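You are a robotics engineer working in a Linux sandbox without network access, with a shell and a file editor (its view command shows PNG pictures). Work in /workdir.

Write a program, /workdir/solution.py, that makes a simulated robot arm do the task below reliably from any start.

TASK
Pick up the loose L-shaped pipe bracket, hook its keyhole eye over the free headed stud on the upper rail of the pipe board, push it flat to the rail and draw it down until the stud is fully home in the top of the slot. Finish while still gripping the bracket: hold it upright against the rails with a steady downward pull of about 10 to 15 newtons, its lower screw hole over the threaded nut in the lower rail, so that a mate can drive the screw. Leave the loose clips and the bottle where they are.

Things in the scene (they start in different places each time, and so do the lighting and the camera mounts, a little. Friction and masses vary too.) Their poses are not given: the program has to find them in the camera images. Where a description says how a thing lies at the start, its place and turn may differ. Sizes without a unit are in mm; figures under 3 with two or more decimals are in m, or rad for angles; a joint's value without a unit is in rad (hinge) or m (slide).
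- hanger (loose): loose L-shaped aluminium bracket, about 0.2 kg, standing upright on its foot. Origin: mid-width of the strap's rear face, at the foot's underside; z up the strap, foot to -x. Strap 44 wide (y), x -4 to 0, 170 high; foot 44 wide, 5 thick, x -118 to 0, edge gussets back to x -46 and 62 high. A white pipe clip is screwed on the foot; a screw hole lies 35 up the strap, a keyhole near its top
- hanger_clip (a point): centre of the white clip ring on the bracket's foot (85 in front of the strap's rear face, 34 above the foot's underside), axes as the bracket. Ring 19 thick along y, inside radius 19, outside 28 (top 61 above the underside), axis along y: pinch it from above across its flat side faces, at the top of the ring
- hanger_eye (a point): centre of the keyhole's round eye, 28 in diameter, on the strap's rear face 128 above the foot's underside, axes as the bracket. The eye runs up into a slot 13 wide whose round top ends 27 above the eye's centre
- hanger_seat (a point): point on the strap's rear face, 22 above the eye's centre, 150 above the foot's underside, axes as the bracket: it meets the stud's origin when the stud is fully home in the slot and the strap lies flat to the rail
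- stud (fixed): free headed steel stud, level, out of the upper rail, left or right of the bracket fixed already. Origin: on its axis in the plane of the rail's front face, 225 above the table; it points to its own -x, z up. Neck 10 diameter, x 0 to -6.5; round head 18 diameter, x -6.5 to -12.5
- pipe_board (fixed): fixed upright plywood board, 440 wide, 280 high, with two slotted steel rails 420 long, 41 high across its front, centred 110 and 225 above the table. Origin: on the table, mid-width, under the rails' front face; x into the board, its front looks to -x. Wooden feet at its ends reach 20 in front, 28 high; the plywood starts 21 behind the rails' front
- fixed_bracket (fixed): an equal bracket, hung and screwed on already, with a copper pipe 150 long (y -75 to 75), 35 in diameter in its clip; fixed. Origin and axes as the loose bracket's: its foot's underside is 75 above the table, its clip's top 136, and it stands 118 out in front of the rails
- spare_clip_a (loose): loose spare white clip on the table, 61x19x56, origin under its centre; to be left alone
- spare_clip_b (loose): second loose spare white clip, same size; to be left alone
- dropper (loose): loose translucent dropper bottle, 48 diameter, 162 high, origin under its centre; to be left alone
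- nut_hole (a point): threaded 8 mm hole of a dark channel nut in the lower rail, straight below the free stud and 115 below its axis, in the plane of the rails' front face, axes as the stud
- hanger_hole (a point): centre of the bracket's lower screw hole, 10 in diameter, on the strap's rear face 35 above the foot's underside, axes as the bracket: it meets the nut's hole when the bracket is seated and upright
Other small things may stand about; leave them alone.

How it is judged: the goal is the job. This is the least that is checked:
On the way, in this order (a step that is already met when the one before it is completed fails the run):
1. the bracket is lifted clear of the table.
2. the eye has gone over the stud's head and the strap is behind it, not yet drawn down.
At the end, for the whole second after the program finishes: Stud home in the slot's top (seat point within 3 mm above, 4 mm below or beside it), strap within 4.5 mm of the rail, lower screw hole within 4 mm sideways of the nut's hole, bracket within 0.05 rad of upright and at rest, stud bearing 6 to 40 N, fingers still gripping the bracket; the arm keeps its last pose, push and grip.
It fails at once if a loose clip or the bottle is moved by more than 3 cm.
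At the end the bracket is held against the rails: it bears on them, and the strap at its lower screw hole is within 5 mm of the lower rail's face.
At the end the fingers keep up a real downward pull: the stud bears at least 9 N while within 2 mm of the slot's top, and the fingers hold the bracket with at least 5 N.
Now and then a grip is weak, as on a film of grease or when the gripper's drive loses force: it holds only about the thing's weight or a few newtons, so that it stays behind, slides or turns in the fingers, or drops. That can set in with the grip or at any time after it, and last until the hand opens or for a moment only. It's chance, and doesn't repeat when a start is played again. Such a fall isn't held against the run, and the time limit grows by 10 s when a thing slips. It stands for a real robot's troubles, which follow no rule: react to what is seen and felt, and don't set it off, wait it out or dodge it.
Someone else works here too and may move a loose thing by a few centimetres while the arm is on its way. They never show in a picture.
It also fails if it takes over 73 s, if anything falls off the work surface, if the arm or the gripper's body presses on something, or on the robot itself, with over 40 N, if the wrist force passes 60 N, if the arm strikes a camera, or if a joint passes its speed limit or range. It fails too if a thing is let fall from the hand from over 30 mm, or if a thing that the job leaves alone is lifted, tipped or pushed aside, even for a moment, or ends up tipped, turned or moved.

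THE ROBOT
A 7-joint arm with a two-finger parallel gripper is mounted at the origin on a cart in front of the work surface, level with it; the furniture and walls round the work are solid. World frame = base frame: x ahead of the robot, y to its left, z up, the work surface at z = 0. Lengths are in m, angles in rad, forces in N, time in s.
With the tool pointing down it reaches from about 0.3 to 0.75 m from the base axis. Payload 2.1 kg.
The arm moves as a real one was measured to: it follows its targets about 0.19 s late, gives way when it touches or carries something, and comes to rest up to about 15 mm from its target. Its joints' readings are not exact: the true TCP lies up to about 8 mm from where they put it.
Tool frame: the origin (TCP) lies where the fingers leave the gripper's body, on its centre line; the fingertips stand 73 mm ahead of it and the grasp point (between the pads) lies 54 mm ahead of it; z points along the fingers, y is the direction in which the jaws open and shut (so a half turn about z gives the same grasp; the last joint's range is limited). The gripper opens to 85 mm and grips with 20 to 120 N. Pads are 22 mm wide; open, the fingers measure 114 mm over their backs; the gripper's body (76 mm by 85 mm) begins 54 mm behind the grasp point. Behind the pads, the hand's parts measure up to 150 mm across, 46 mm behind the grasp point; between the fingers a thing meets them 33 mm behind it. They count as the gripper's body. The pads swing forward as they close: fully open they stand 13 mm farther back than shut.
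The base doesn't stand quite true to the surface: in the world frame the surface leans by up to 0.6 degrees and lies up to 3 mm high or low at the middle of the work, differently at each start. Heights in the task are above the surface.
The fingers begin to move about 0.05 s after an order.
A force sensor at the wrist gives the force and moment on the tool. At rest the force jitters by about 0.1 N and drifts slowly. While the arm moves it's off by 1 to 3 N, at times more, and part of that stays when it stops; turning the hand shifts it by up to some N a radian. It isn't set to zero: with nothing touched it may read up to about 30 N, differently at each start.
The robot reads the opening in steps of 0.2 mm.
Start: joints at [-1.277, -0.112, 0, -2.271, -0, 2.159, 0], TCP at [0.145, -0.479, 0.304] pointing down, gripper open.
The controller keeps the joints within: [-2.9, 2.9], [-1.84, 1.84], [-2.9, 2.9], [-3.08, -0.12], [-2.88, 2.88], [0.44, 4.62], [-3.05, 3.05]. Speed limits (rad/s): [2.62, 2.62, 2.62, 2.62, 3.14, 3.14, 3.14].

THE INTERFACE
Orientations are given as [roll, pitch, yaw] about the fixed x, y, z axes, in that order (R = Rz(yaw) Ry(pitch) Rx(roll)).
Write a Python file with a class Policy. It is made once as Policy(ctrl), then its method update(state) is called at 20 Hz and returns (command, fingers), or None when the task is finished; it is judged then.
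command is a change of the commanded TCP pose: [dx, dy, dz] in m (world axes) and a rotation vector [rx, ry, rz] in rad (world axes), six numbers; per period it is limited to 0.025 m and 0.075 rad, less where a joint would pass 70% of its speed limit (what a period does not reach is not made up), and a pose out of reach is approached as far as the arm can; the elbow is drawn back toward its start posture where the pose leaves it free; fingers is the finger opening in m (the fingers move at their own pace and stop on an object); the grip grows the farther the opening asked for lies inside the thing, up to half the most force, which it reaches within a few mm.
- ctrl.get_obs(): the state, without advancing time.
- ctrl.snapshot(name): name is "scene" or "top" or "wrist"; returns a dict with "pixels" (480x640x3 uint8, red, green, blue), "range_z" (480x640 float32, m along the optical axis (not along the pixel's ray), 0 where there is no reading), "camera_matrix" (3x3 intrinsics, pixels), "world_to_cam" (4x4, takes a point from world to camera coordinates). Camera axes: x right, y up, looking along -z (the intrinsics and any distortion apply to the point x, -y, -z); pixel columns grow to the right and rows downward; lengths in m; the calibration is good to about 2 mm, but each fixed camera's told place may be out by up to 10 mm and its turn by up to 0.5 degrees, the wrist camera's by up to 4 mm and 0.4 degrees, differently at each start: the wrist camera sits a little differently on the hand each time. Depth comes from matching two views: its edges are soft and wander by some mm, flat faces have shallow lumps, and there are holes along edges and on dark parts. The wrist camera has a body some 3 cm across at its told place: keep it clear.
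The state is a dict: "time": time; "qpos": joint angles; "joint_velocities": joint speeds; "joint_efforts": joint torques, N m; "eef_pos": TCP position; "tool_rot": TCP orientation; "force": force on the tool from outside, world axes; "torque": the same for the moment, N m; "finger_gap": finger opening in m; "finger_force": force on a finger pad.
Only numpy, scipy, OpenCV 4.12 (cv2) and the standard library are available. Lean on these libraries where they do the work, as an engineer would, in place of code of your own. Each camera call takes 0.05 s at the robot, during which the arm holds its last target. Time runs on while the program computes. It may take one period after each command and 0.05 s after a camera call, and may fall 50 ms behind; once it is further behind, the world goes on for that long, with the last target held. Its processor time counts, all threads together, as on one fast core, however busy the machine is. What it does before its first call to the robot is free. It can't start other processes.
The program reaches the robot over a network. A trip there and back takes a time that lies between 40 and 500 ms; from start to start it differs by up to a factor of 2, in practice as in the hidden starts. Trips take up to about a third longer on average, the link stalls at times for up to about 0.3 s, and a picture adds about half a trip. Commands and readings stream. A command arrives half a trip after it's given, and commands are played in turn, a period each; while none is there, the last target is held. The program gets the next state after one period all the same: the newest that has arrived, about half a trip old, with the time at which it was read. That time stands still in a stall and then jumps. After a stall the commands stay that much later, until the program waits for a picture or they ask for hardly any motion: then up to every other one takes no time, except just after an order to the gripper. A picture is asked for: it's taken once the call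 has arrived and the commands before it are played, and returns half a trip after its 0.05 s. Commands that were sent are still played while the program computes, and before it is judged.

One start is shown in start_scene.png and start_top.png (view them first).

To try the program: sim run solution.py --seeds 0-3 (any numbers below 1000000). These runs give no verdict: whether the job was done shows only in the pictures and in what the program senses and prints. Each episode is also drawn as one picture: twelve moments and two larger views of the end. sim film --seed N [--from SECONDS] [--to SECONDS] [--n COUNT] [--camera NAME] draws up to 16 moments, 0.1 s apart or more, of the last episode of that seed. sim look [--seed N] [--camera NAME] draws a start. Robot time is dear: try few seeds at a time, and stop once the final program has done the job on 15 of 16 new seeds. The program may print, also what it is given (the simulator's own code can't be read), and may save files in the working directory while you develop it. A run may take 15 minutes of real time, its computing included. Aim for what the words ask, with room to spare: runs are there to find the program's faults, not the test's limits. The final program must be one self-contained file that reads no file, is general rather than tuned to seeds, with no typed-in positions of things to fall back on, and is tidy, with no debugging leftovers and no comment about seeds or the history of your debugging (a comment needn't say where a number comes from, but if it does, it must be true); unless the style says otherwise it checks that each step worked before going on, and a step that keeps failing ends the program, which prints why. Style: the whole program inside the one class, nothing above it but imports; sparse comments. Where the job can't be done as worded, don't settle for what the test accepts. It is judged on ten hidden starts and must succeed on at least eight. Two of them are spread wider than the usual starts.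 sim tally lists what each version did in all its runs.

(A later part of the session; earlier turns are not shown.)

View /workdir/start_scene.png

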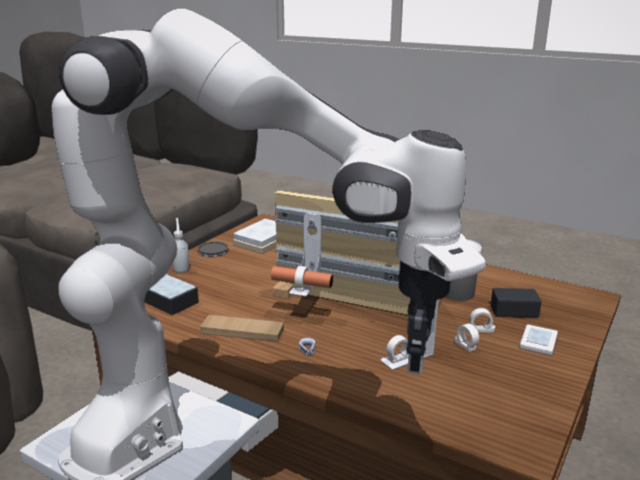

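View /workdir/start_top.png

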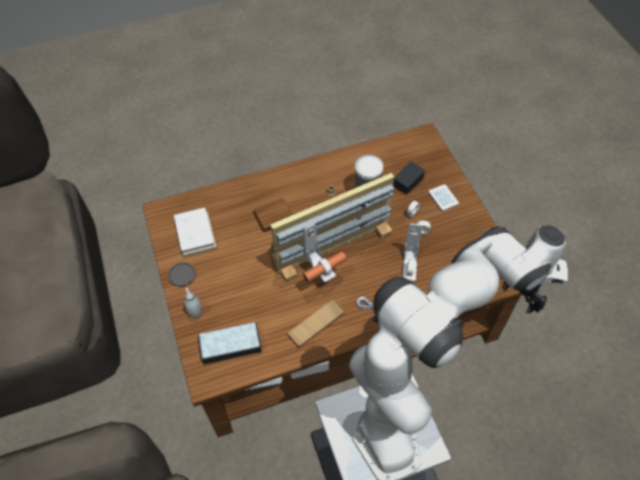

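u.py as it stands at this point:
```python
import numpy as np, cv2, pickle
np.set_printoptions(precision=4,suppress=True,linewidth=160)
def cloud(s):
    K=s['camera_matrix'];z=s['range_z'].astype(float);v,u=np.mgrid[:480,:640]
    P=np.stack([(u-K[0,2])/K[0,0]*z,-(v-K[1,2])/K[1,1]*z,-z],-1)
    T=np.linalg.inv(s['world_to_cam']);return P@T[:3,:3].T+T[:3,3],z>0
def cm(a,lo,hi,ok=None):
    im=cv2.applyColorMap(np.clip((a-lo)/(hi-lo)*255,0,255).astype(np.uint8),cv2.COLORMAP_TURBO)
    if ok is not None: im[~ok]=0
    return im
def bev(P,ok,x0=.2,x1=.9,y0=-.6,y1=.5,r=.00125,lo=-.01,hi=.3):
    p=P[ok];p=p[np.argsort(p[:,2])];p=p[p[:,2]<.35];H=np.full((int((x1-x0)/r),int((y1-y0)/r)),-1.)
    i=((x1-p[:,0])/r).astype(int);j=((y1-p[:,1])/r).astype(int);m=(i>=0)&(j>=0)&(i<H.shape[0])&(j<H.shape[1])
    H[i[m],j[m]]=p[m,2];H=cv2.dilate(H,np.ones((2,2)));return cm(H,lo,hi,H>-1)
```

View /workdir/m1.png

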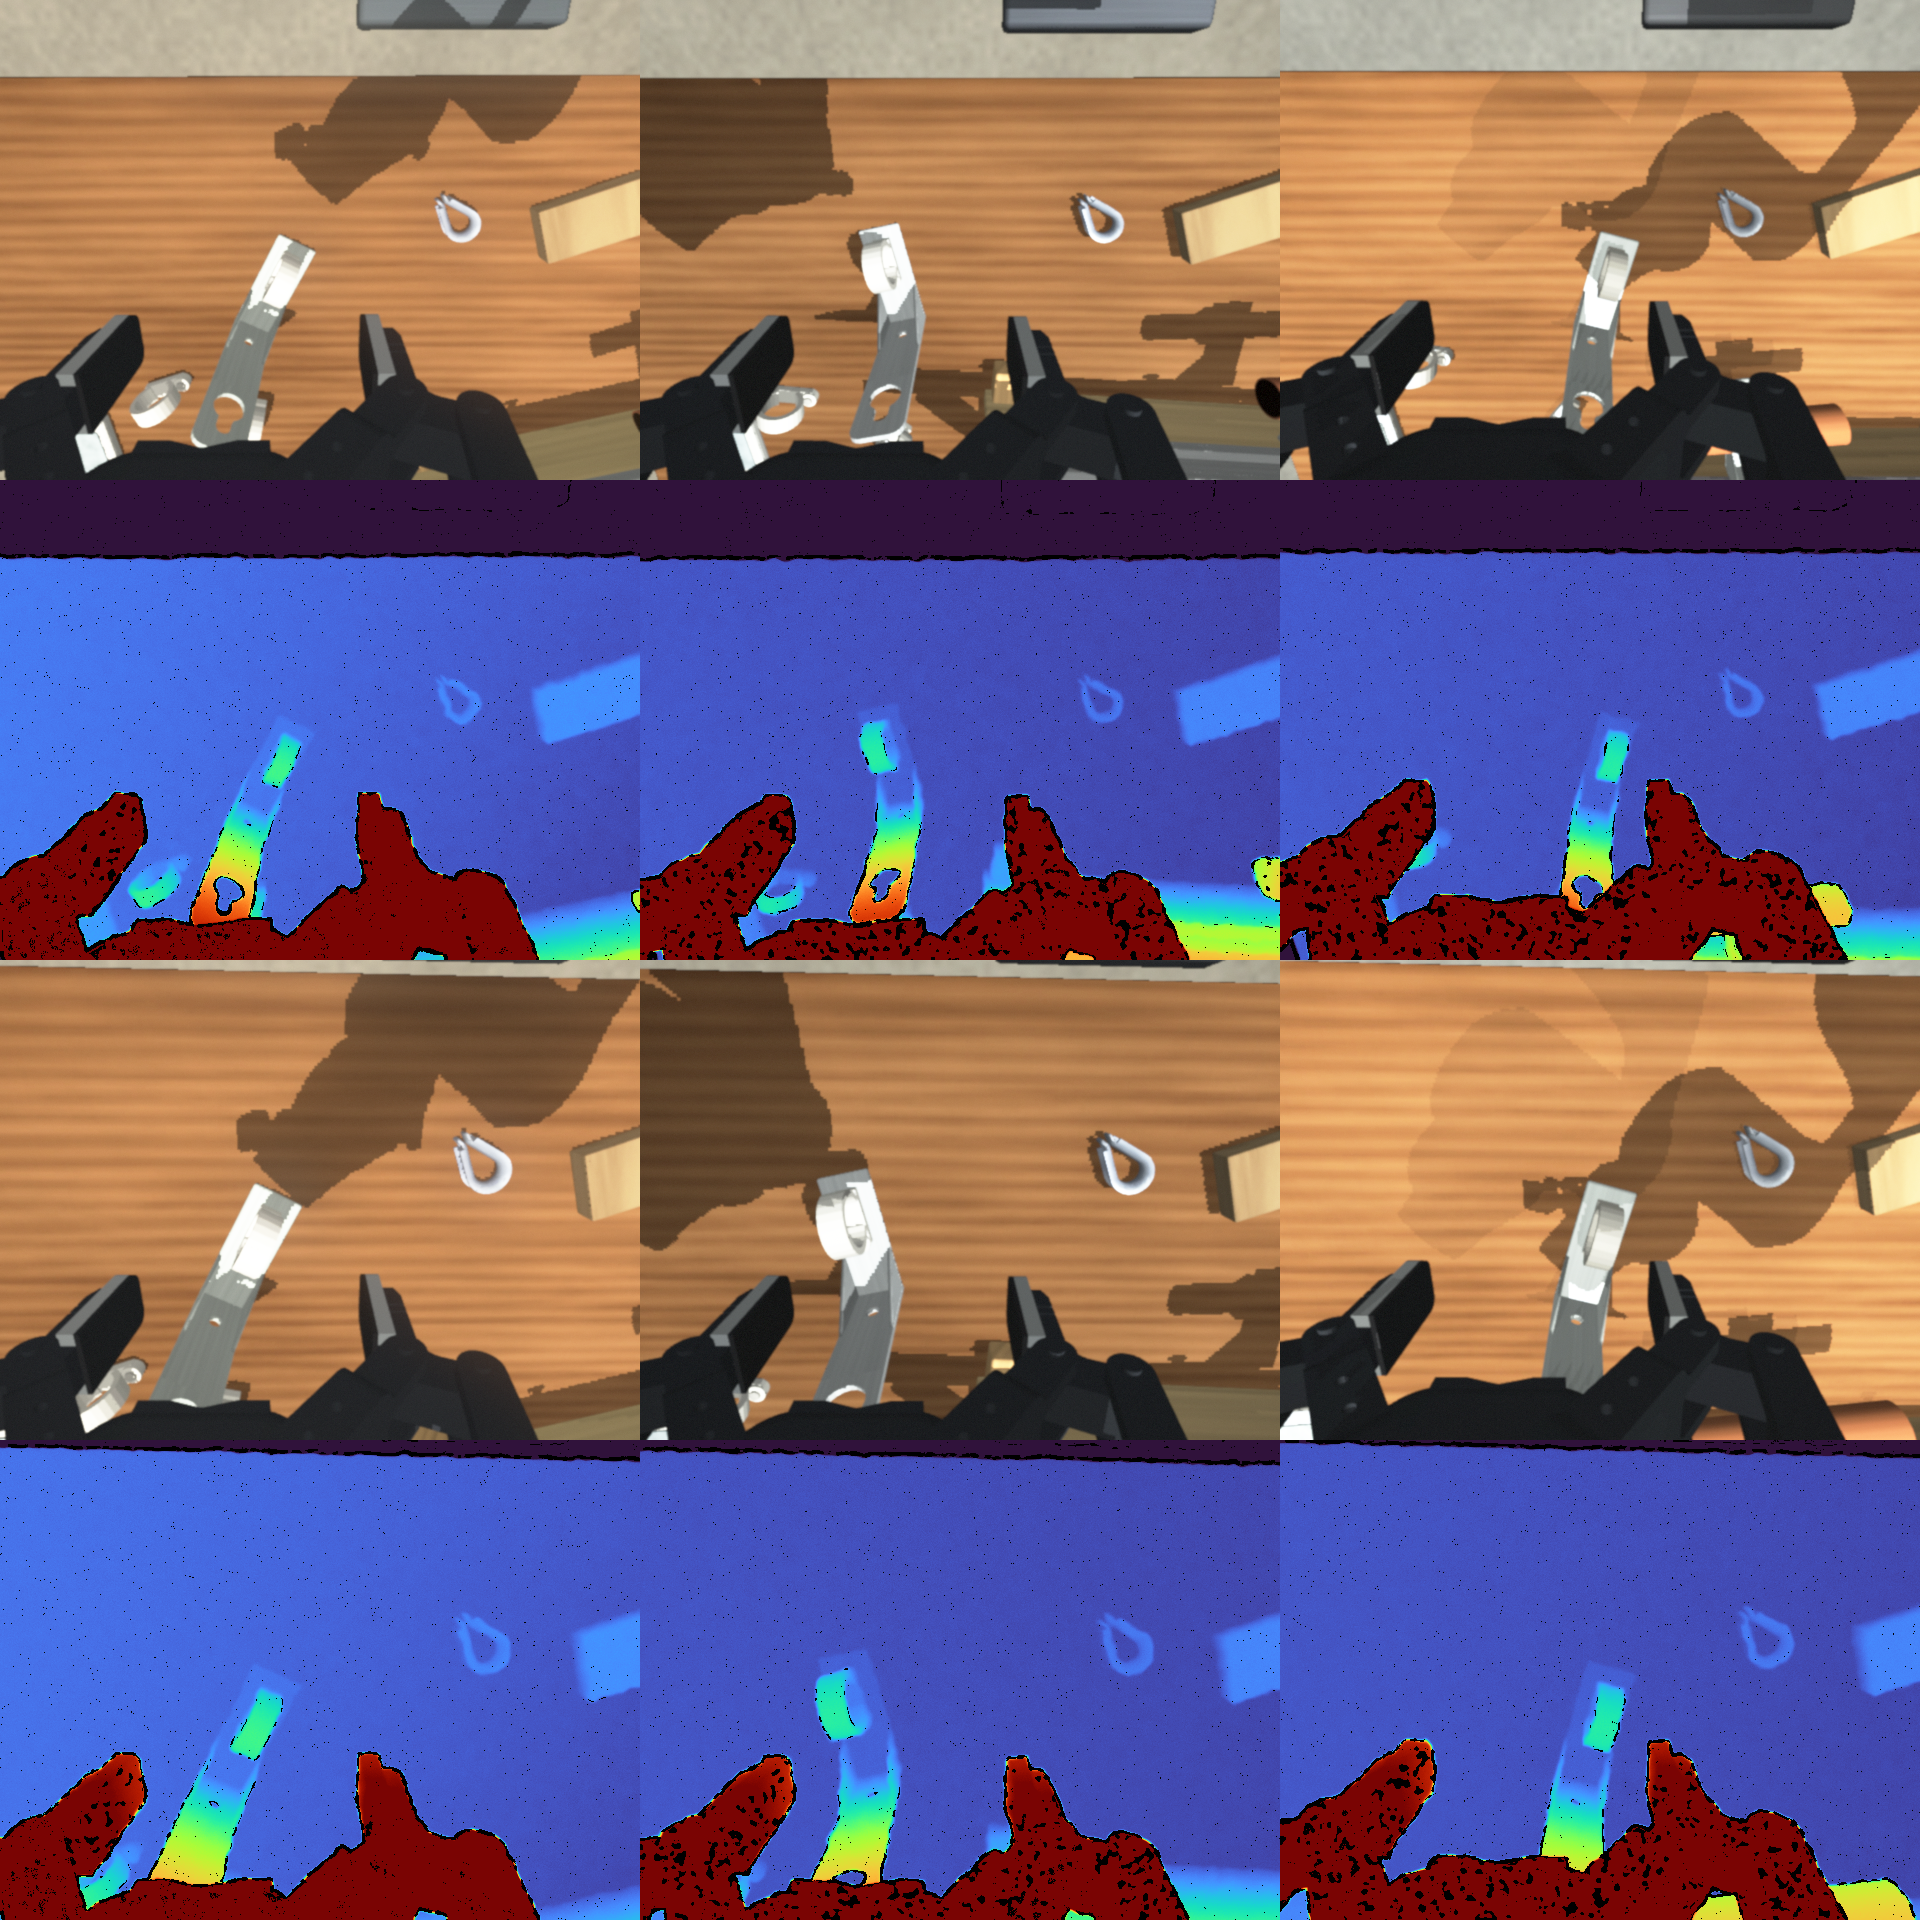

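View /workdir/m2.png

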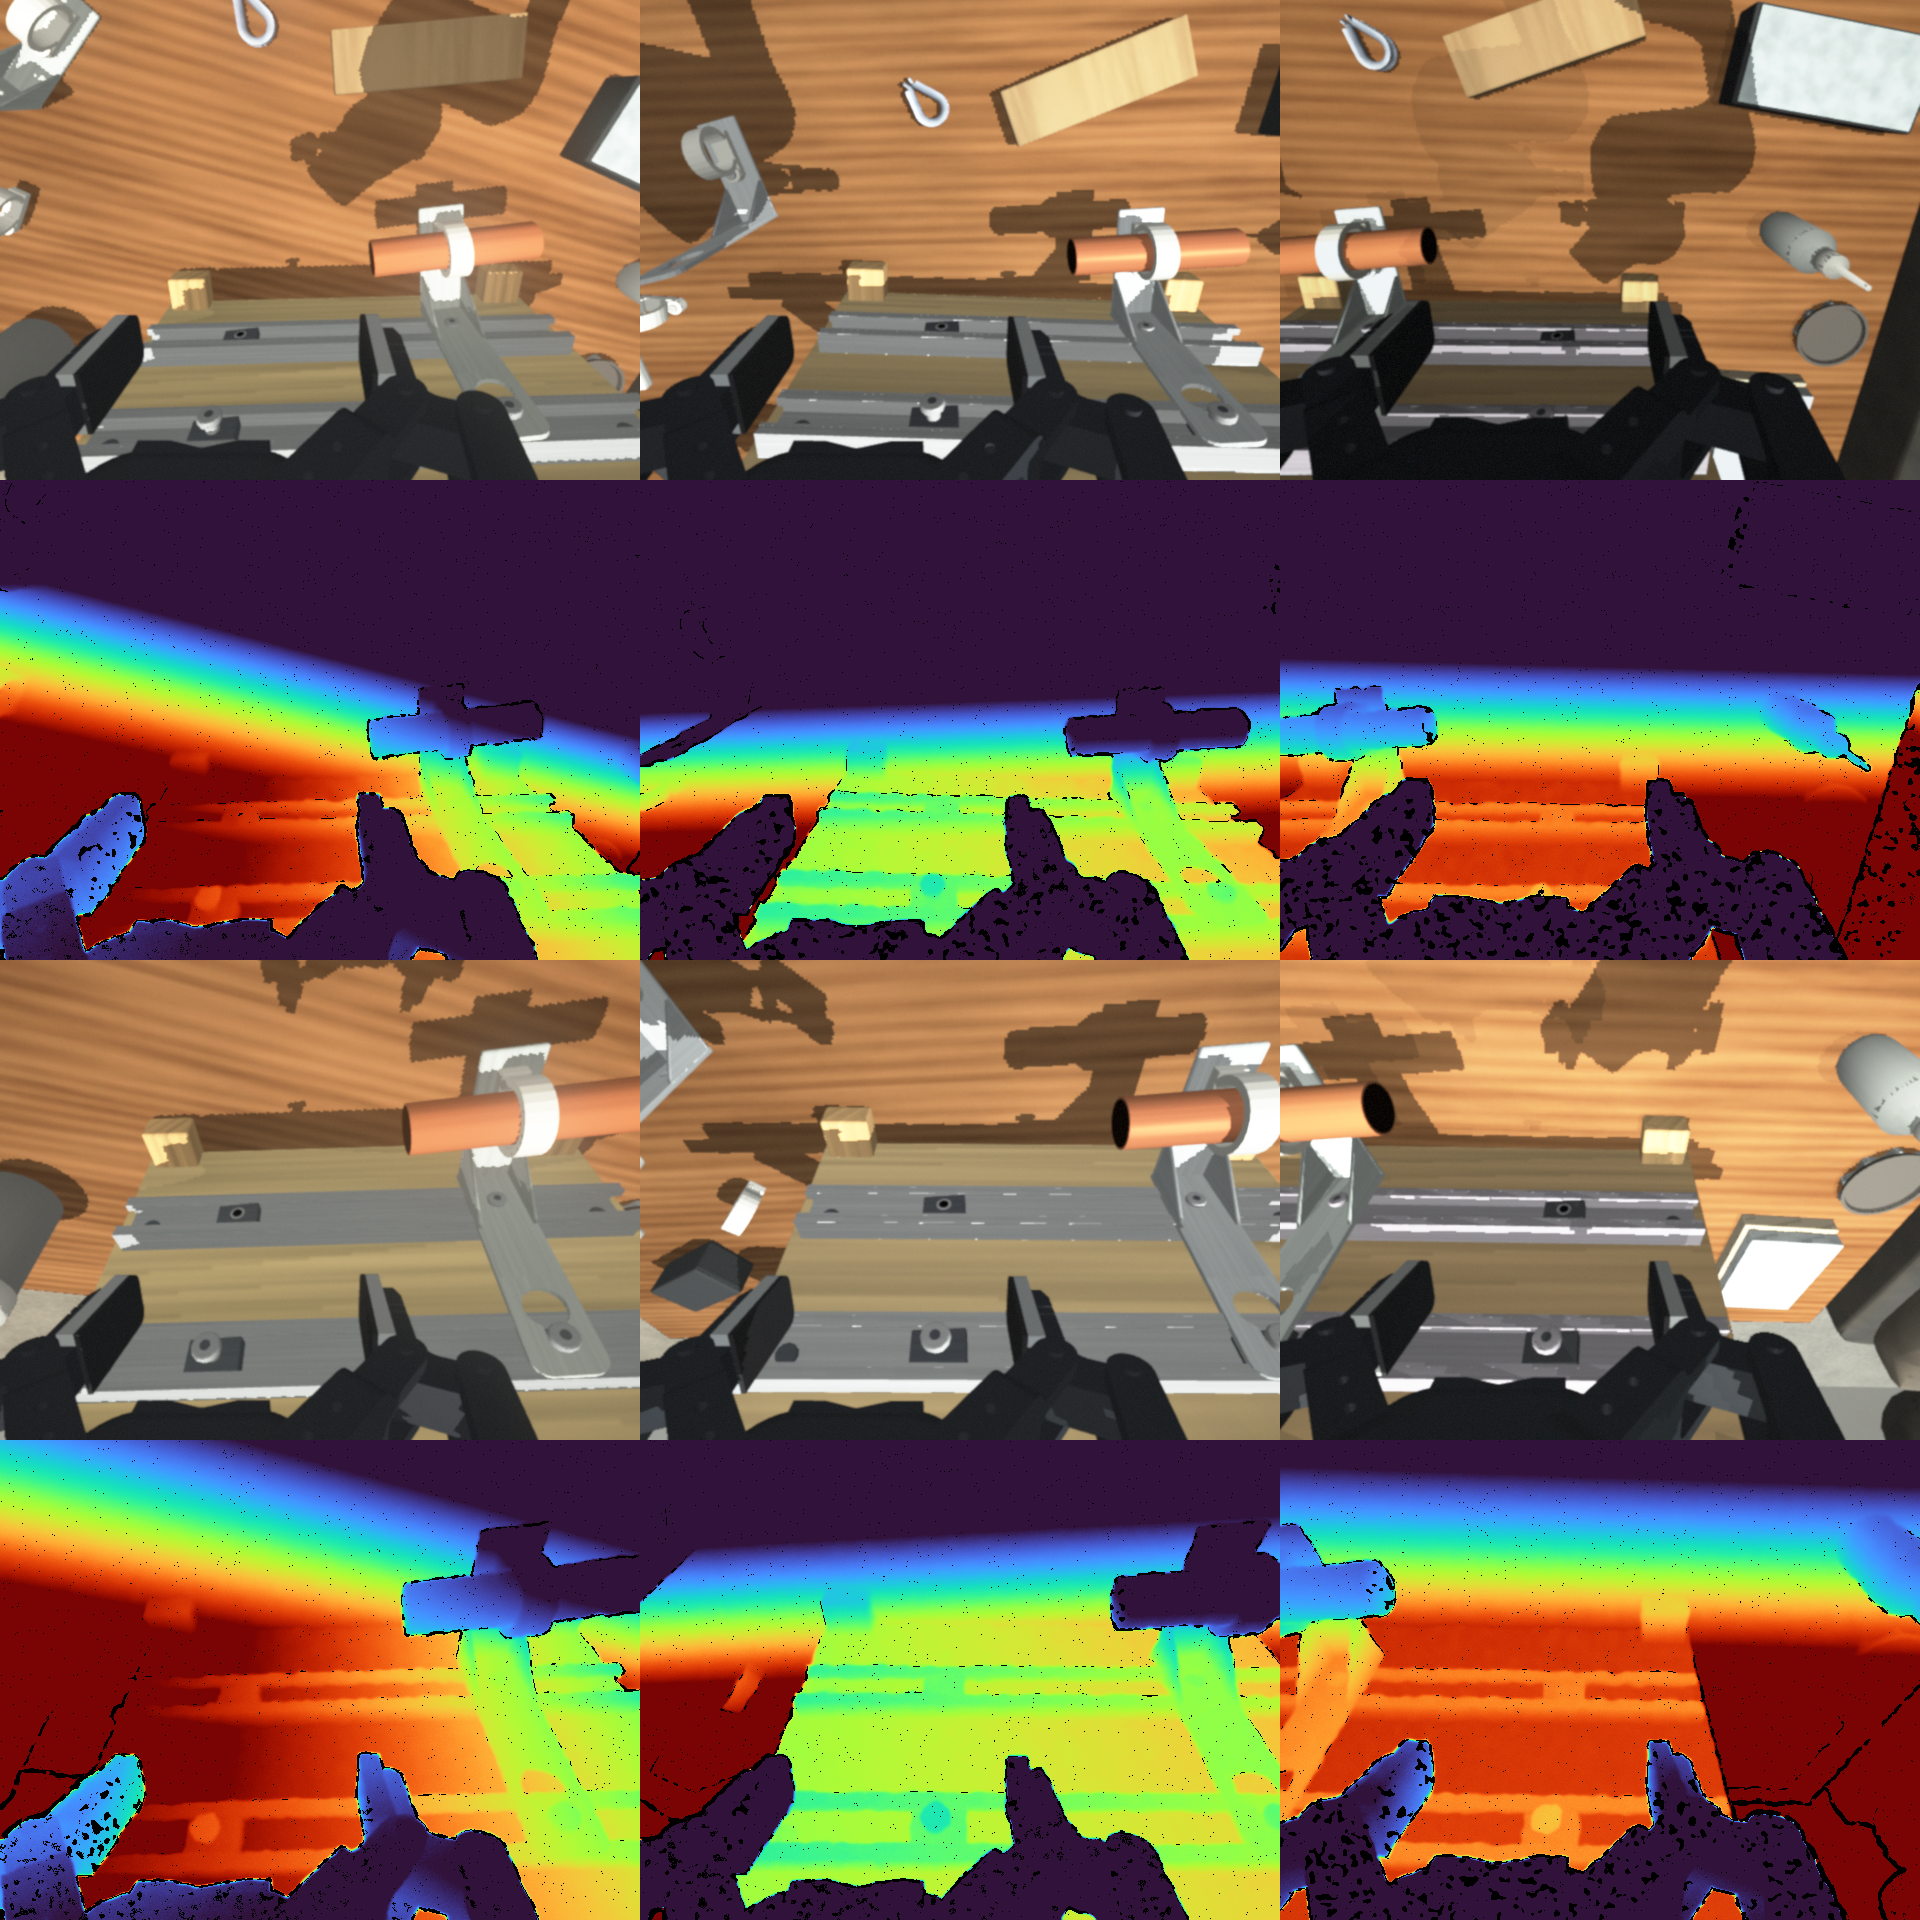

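```bash
cd /workdir; cat >> u.py <<'E'
from scipy.spatial.transform import Rotation as Ro
DH=[(0,.333,0),(0,0,-np.pi/2),(0,.316,np.pi/2),(.0825,0,np.pi/2),(-.0825,.384,-np.pi/2),(0,0,np.pi/2),(.088,0,np.pi/2)]
def frames(q):
    T=np.eye(4);o=[]
    for (a,d,al),t in zip(DH,q):
        ca,sa,c,s=np.cos(al),np.sin(al),np.cos(t),np.sin(t)
        T=T@np.array([[c,-s,0,a],[s*ca,c*ca,-sa,-d*sa],[s*sa,c*sa,ca,d*ca],[0,0,0,1]]);o.append(T)
    return o
def pose(st):
    T=np.eye(4);T[:3,:3]=Ro.from_euler('xyz',st['tool_rot']).as_matrix();T[:3,3]=st['eef_pos'];return T
def jac(q,p):
    return np.array([np.r_[np.cross(T[:3,2],p-T[:3,3]),T[:3,2]] for T in frames(q)]).T
def plot(series,W=1800,H=220):
    rows=[]
    for name,t,Y in series:
        Y=np.array(Y).reshape(len(t),-1);im=np.full((H,W,3),255,np.uint8);lo,hi=Y.min(),Y.max()+1e-9
        X=((t-t[0])/(t[-1]-t[0])*(W-1))
        for s in np.arange(np.ceil(t[0]),t[-1]):
            x=int((s-t[0])/(t[-1]-t[0])*(W-1));cv2.line(im,(x,0),(x,H),(230,230,230));cv2.putText(im,'%d'%s,(x,H-3),0,.35,(0,0,0))
        st=10**np.floor(np.log10((hi-lo)/2));st*=2 if (hi-lo)/st>10 else 1
        for v in np.arange(np.ceil(lo/st)*st,hi,st):
            y=int((hi-v)/(hi-lo)*(H-11)+5);cv2.line(im,(0,y),(W,y),(200,200,200) if abs(v)>1e-9 else (90,90,90));cv2.putText(im,'%.3g'%round(v,8),(W-45,y+3),0,.35,(0,0,0))
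        for k in range(Y.shape[1]):
            cv2.polylines(im,[np.c_[X,(hi-Y[:,k])/(hi-lo)*(H-11)+5].astype(np.int32)],False,[(0,0,220),(0,150,0),(220,0,0),(0,0,0),(200,0,200),(0,180,200),(200,180,0)][k],1,cv2.LINE_AA)
        cv2.putText(im,name,(5,15),0,.55,(0,0,0));im[-1]=0;rows.append(im)
    return np.vstack(rows)
E
cat > a1.py <<'E'
from u import *
import glob
Ds=[pickle.load(open(f,'rb')) for f in sorted(glob.glob('d/p1_*'))]
for D in Ds:
    for i in (0,100,300): st=D['log'][i][0];print((np.linalg.inv(frames(st['qpos'])[-1])@pose(st))[:3].ravel())
    for k in ('top','scene2','sv','sv2','b1','b2','b3'):
        P,ok=cloud(D[k]);p=P[ok&(abs(P[...,2])<.03)&(P[...,0]>.3)&(P[...,0]<.9)][::7];m=np.ones(len(p),bool)
        for th in(.01,.005,.003,.003,.002):
            A=np.c_[p[:,:2]-[.55,-.1],np.ones(len(p))];c=np.linalg.lstsq(A[m],p[m,2],rcond=None)[0];r=p[:,2]-A@c;m=abs(r)<th
        print(k,c,r[abs(r)<.005].std(), (np.linalg.inv(pose(D[k]['st']))@np.linalg.inv(D[k]['world_to_cam']))[:3,3], D[k]['camera_matrix'][[0,0,1],[0,2,2]])
S=[]
t=np.array([l[0]['time'] for l in Ds[0]['log']]);EE=[];VV=[]
for D in Ds:
  E=[];V=[]
  for st,p,r in D['log']:
    e=np.r_[p-st['eef_pos'],(Ro.from_rotvec(r)*Ro.from_euler('xyz',st['tool_rot']).inv()).as_rotvec()]
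    J=jac(st['qpos'],st['eef_pos']);E.append(np.linalg.pinv(J)@e);V.append(st['joint_velocities'])
  EE.append(np.array(E));VV.append(np.array(V))
n=min(map(len,EE))
for j in range(7): S.append(('j%d err x3 seeds; black vel/5'%(j+1),t[-n:],np.clip(np.c_[np.array([E[-n:,j] for E in EE]).T,VV[0][-n:,j]/5],-.04,.04)*1e3))
cv2.imwrite('m1.png',plot(S))
print(Ds[0]['log'][300][0]['qpos'])
E
python3 a1.py
```

View /workdir/m1.png

```text
[ 1.      0.      0.      0.     -0.      1.     -0.     -0.     -0.      0.      1.      0.2078]
[ 1.     -0.      0.      0.      0.      1.     -0.     -0.     -0.      0.      1.      0.2078]
[ 1.     -0.      0.      0.      0.      1.     -0.     -0.     -0.      0.      1.      0.2078]
top [ 0.0024  0.0104 -0.0088] 0.002819972367068548 [-0.9628  0.3619 -1.6092] [638.828  318.0188 242.6996]
scene2 [-0.0056  0.0061  0.003 ] 0.002427563948046891 [-0.9841  0.5048 -0.4717] [635.2592 316.4773 244.4361]
sv [-0.0074 -0.0215  0.0016] 0.0009421863033434946 [-0.0821 -0.0242 -0.0709] [379.7754 319.8633 236.2319]
sv2 [-0.0058 -0.0206  0.0014] 0.0008751403900352936 [-0.0821 -0.0242 -0.0708] [379.7754 319.8633 236.2319]
b1 [ 0.0029 -0.0202  0.0063] 0.0010467590354042093 [-0.0821 -0.0243 -0.0708] [379.7754 319.8633 236.2319]
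b2 [ 0.0018 -0.0137  0.0068] 0.0008981345326904621 [-0.0821 -0.0242 -0.0708] [379.7754 319.8633 236.2319]
b3 [ 0.0039 -0.02    0.006 ] 0.0009364346200524943 [-0.0821 -0.0242 -0.0708] [379.7754 319.8633 236.2319]
[ 1.     -0.     -0.      0.      0.      1.     -0.     -0.      0.      0.      1.      0.2078]
[ 1.     -0.      0.      0.      0.      1.     -0.     -0.     -0.      0.      1.      0.2078]
[ 1.     -0.      0.     -0.      0.      1.     -0.     -0.     -0.      0.      1.      0.2078]
top [0.0027 0.0077 0.0052] 0.0028291652580618868 [-0.9484  0.397  -1.6337] [638.828  318.0188 242.6996]
scene2 [0.0046 0.0152 0.0003] 0.0024785680396877756 [-1.0157  0.5273 -0.459 ] [635.2592 316.4773 244.4361]
sv [ 0.0008 -0.0089 -0.0027] 0.0009508611742966088 [-0.0821 -0.0242 -0.0709] [379.7754 319.8633 236.2319]
sv2 [ 0.0021 -0.0081 -0.0024] 0.000887422654454397 [-0.0821 -0.0242 -0.0708] [379.7754 319.8633 236.2319]
b1 [ 0.0082 -0.0085  0.0004] 0.0010184280329189747 [-0.0821 -0.0242 -0.0707] [379.7754 319.8633 236.2319]
b2 [0.009  0.0002 0.0028] 0.0009927839343138417 [-0.0821 -0.0242 -0.0708] [379.7754 319.8633 236.2319]
b3 [ 0.0085 -0.0084  0.0002] 0.0009928518519658213 [-0.0821 -0.0242 -0.0708] [379.7754 319.8633 236.2319]
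[ 1.     -0.      0.     -0.      0.      1.     -0.     -0.      0.      0.      1.      0.2078]
[ 1.     -0.      0.      0.      0.      1.     -0.     -0.     -0.      0.      1.      0.2078]
[ 1.     -0.     -0.     -0.      0.      1.     -0.     -0.      0.      0.      1.      0.2078]
top [-0.006   0.0066 -0.0027] 0.002871643583294253 [-0.9538  0.403  -1.6288] [638.828  318.0188 242.6996]
scene2 [-0.0018  0.0077 -0.0044] 0.0023634097411966023 [-0.9996  0.5011 -0.4554] [635.2592 316.4773 244.4361]
sv [-0.0012 -0.0098 -0.0025] 0.0009358509966335186 [-0.0821 -0.0242 -0.0709] [379.7754 319.8633 236.2319]
sv2 [ 0.0002 -0.0091 -0.0026] 0.0008817733096964497 [-0.0821 -0.0242 -0.0708] [379.7754 319.8633 236.2319]
b1 [ 0.012  -0.0058  0.0039] 0.0009806856338776247 [-0.0821 -0.0243 -0.0708] [379.7754 319.8633 236.2319]
b2 [0.0117 0.0059 0.0009] 0.0009299169189301581 [-0.0821 -0.0242 -0.0708] [379.7754 319.8633 236.2319]
b3 [ 0.013  -0.0057  0.0034] 0.0009289484169834379 [-0.0821 -0.0242 -0.0709] [379.7754 319.8633 236.2319]
[-0.0781  0.1706  0.022  -1.8563  0.012   2.0432 -0.3251]
```

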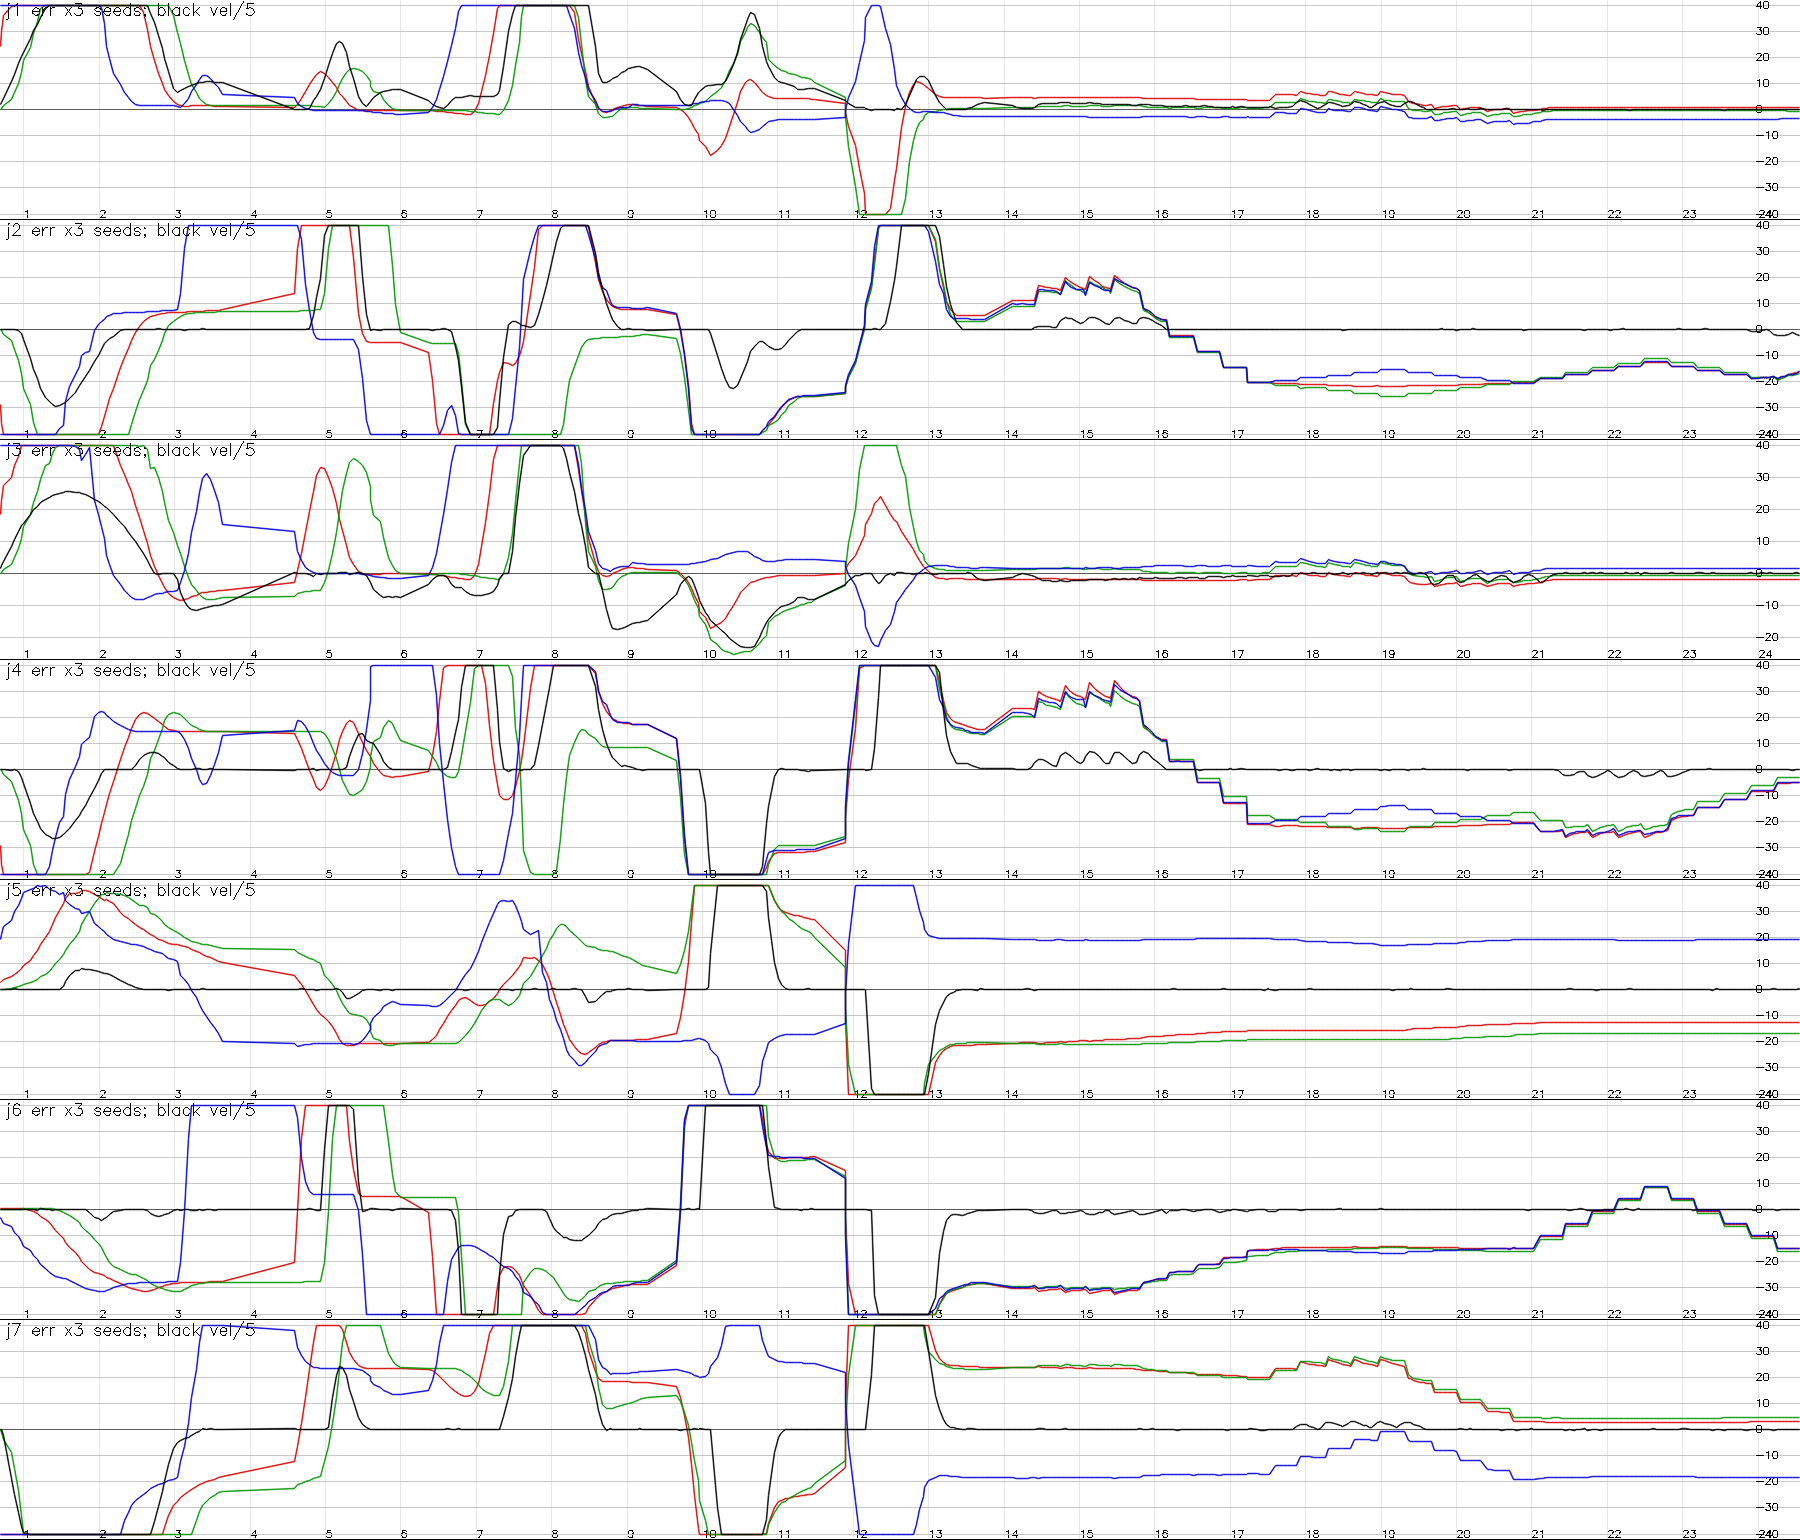

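```bash
cd /workdir; cat > a2.py <<'E'
from u import *
import glob
Ds=[pickle.load(open(f,'rb')) for f in sorted(glob.glob('d/p1_*'))]
D=Ds[0];L=D['log'];t=np.array([l[0]['time'] for l in L])
Kq=np.diag([40,30,50,25,35,25,10.]);Kx=np.diag([400,400,400,15,15,15.])
T=[];T2=[]
for st,p,r in L:
    e=np.r_[p-st['eef_pos'],(Ro.from_rotvec(r)*Ro.from_euler('xyz',st['tool_rot']).inv()).as_rotvec()]
    J=jac(st['qpos'],st['eef_pos']);Jf=jac(st['qpos'],frames(st['qpos'])[-1][:3,3]+.107*frames(st['qpos'])[-1][:3,2]);dq=np.linalg.pinv(J)@e
    T.append((Kq+J.T@Kx@J)@dq);T2.append((Kq+Jf.T@Kx@Jf)@dq)
T=np.array(T);T2=np.array(T2);m=t>13.3;Ef=np.array([l[0]['joint_efforts'] for l in L]);V=np.array([l[0]['joint_velocities'] for l in L])
cv2.imwrite('m1.png',plot([('j%d model tcp(r) flange(g) effort(b) vel(k)'%(j+1),t[m],np.c_[T[m,j],T2[m,j],Ef[m,j]-Ef[m,j][0]+T2[m,j][0],V[m,j]*20]) for j in range(7)]))
E
python3 a2.py
```

View /workdir/m1.png

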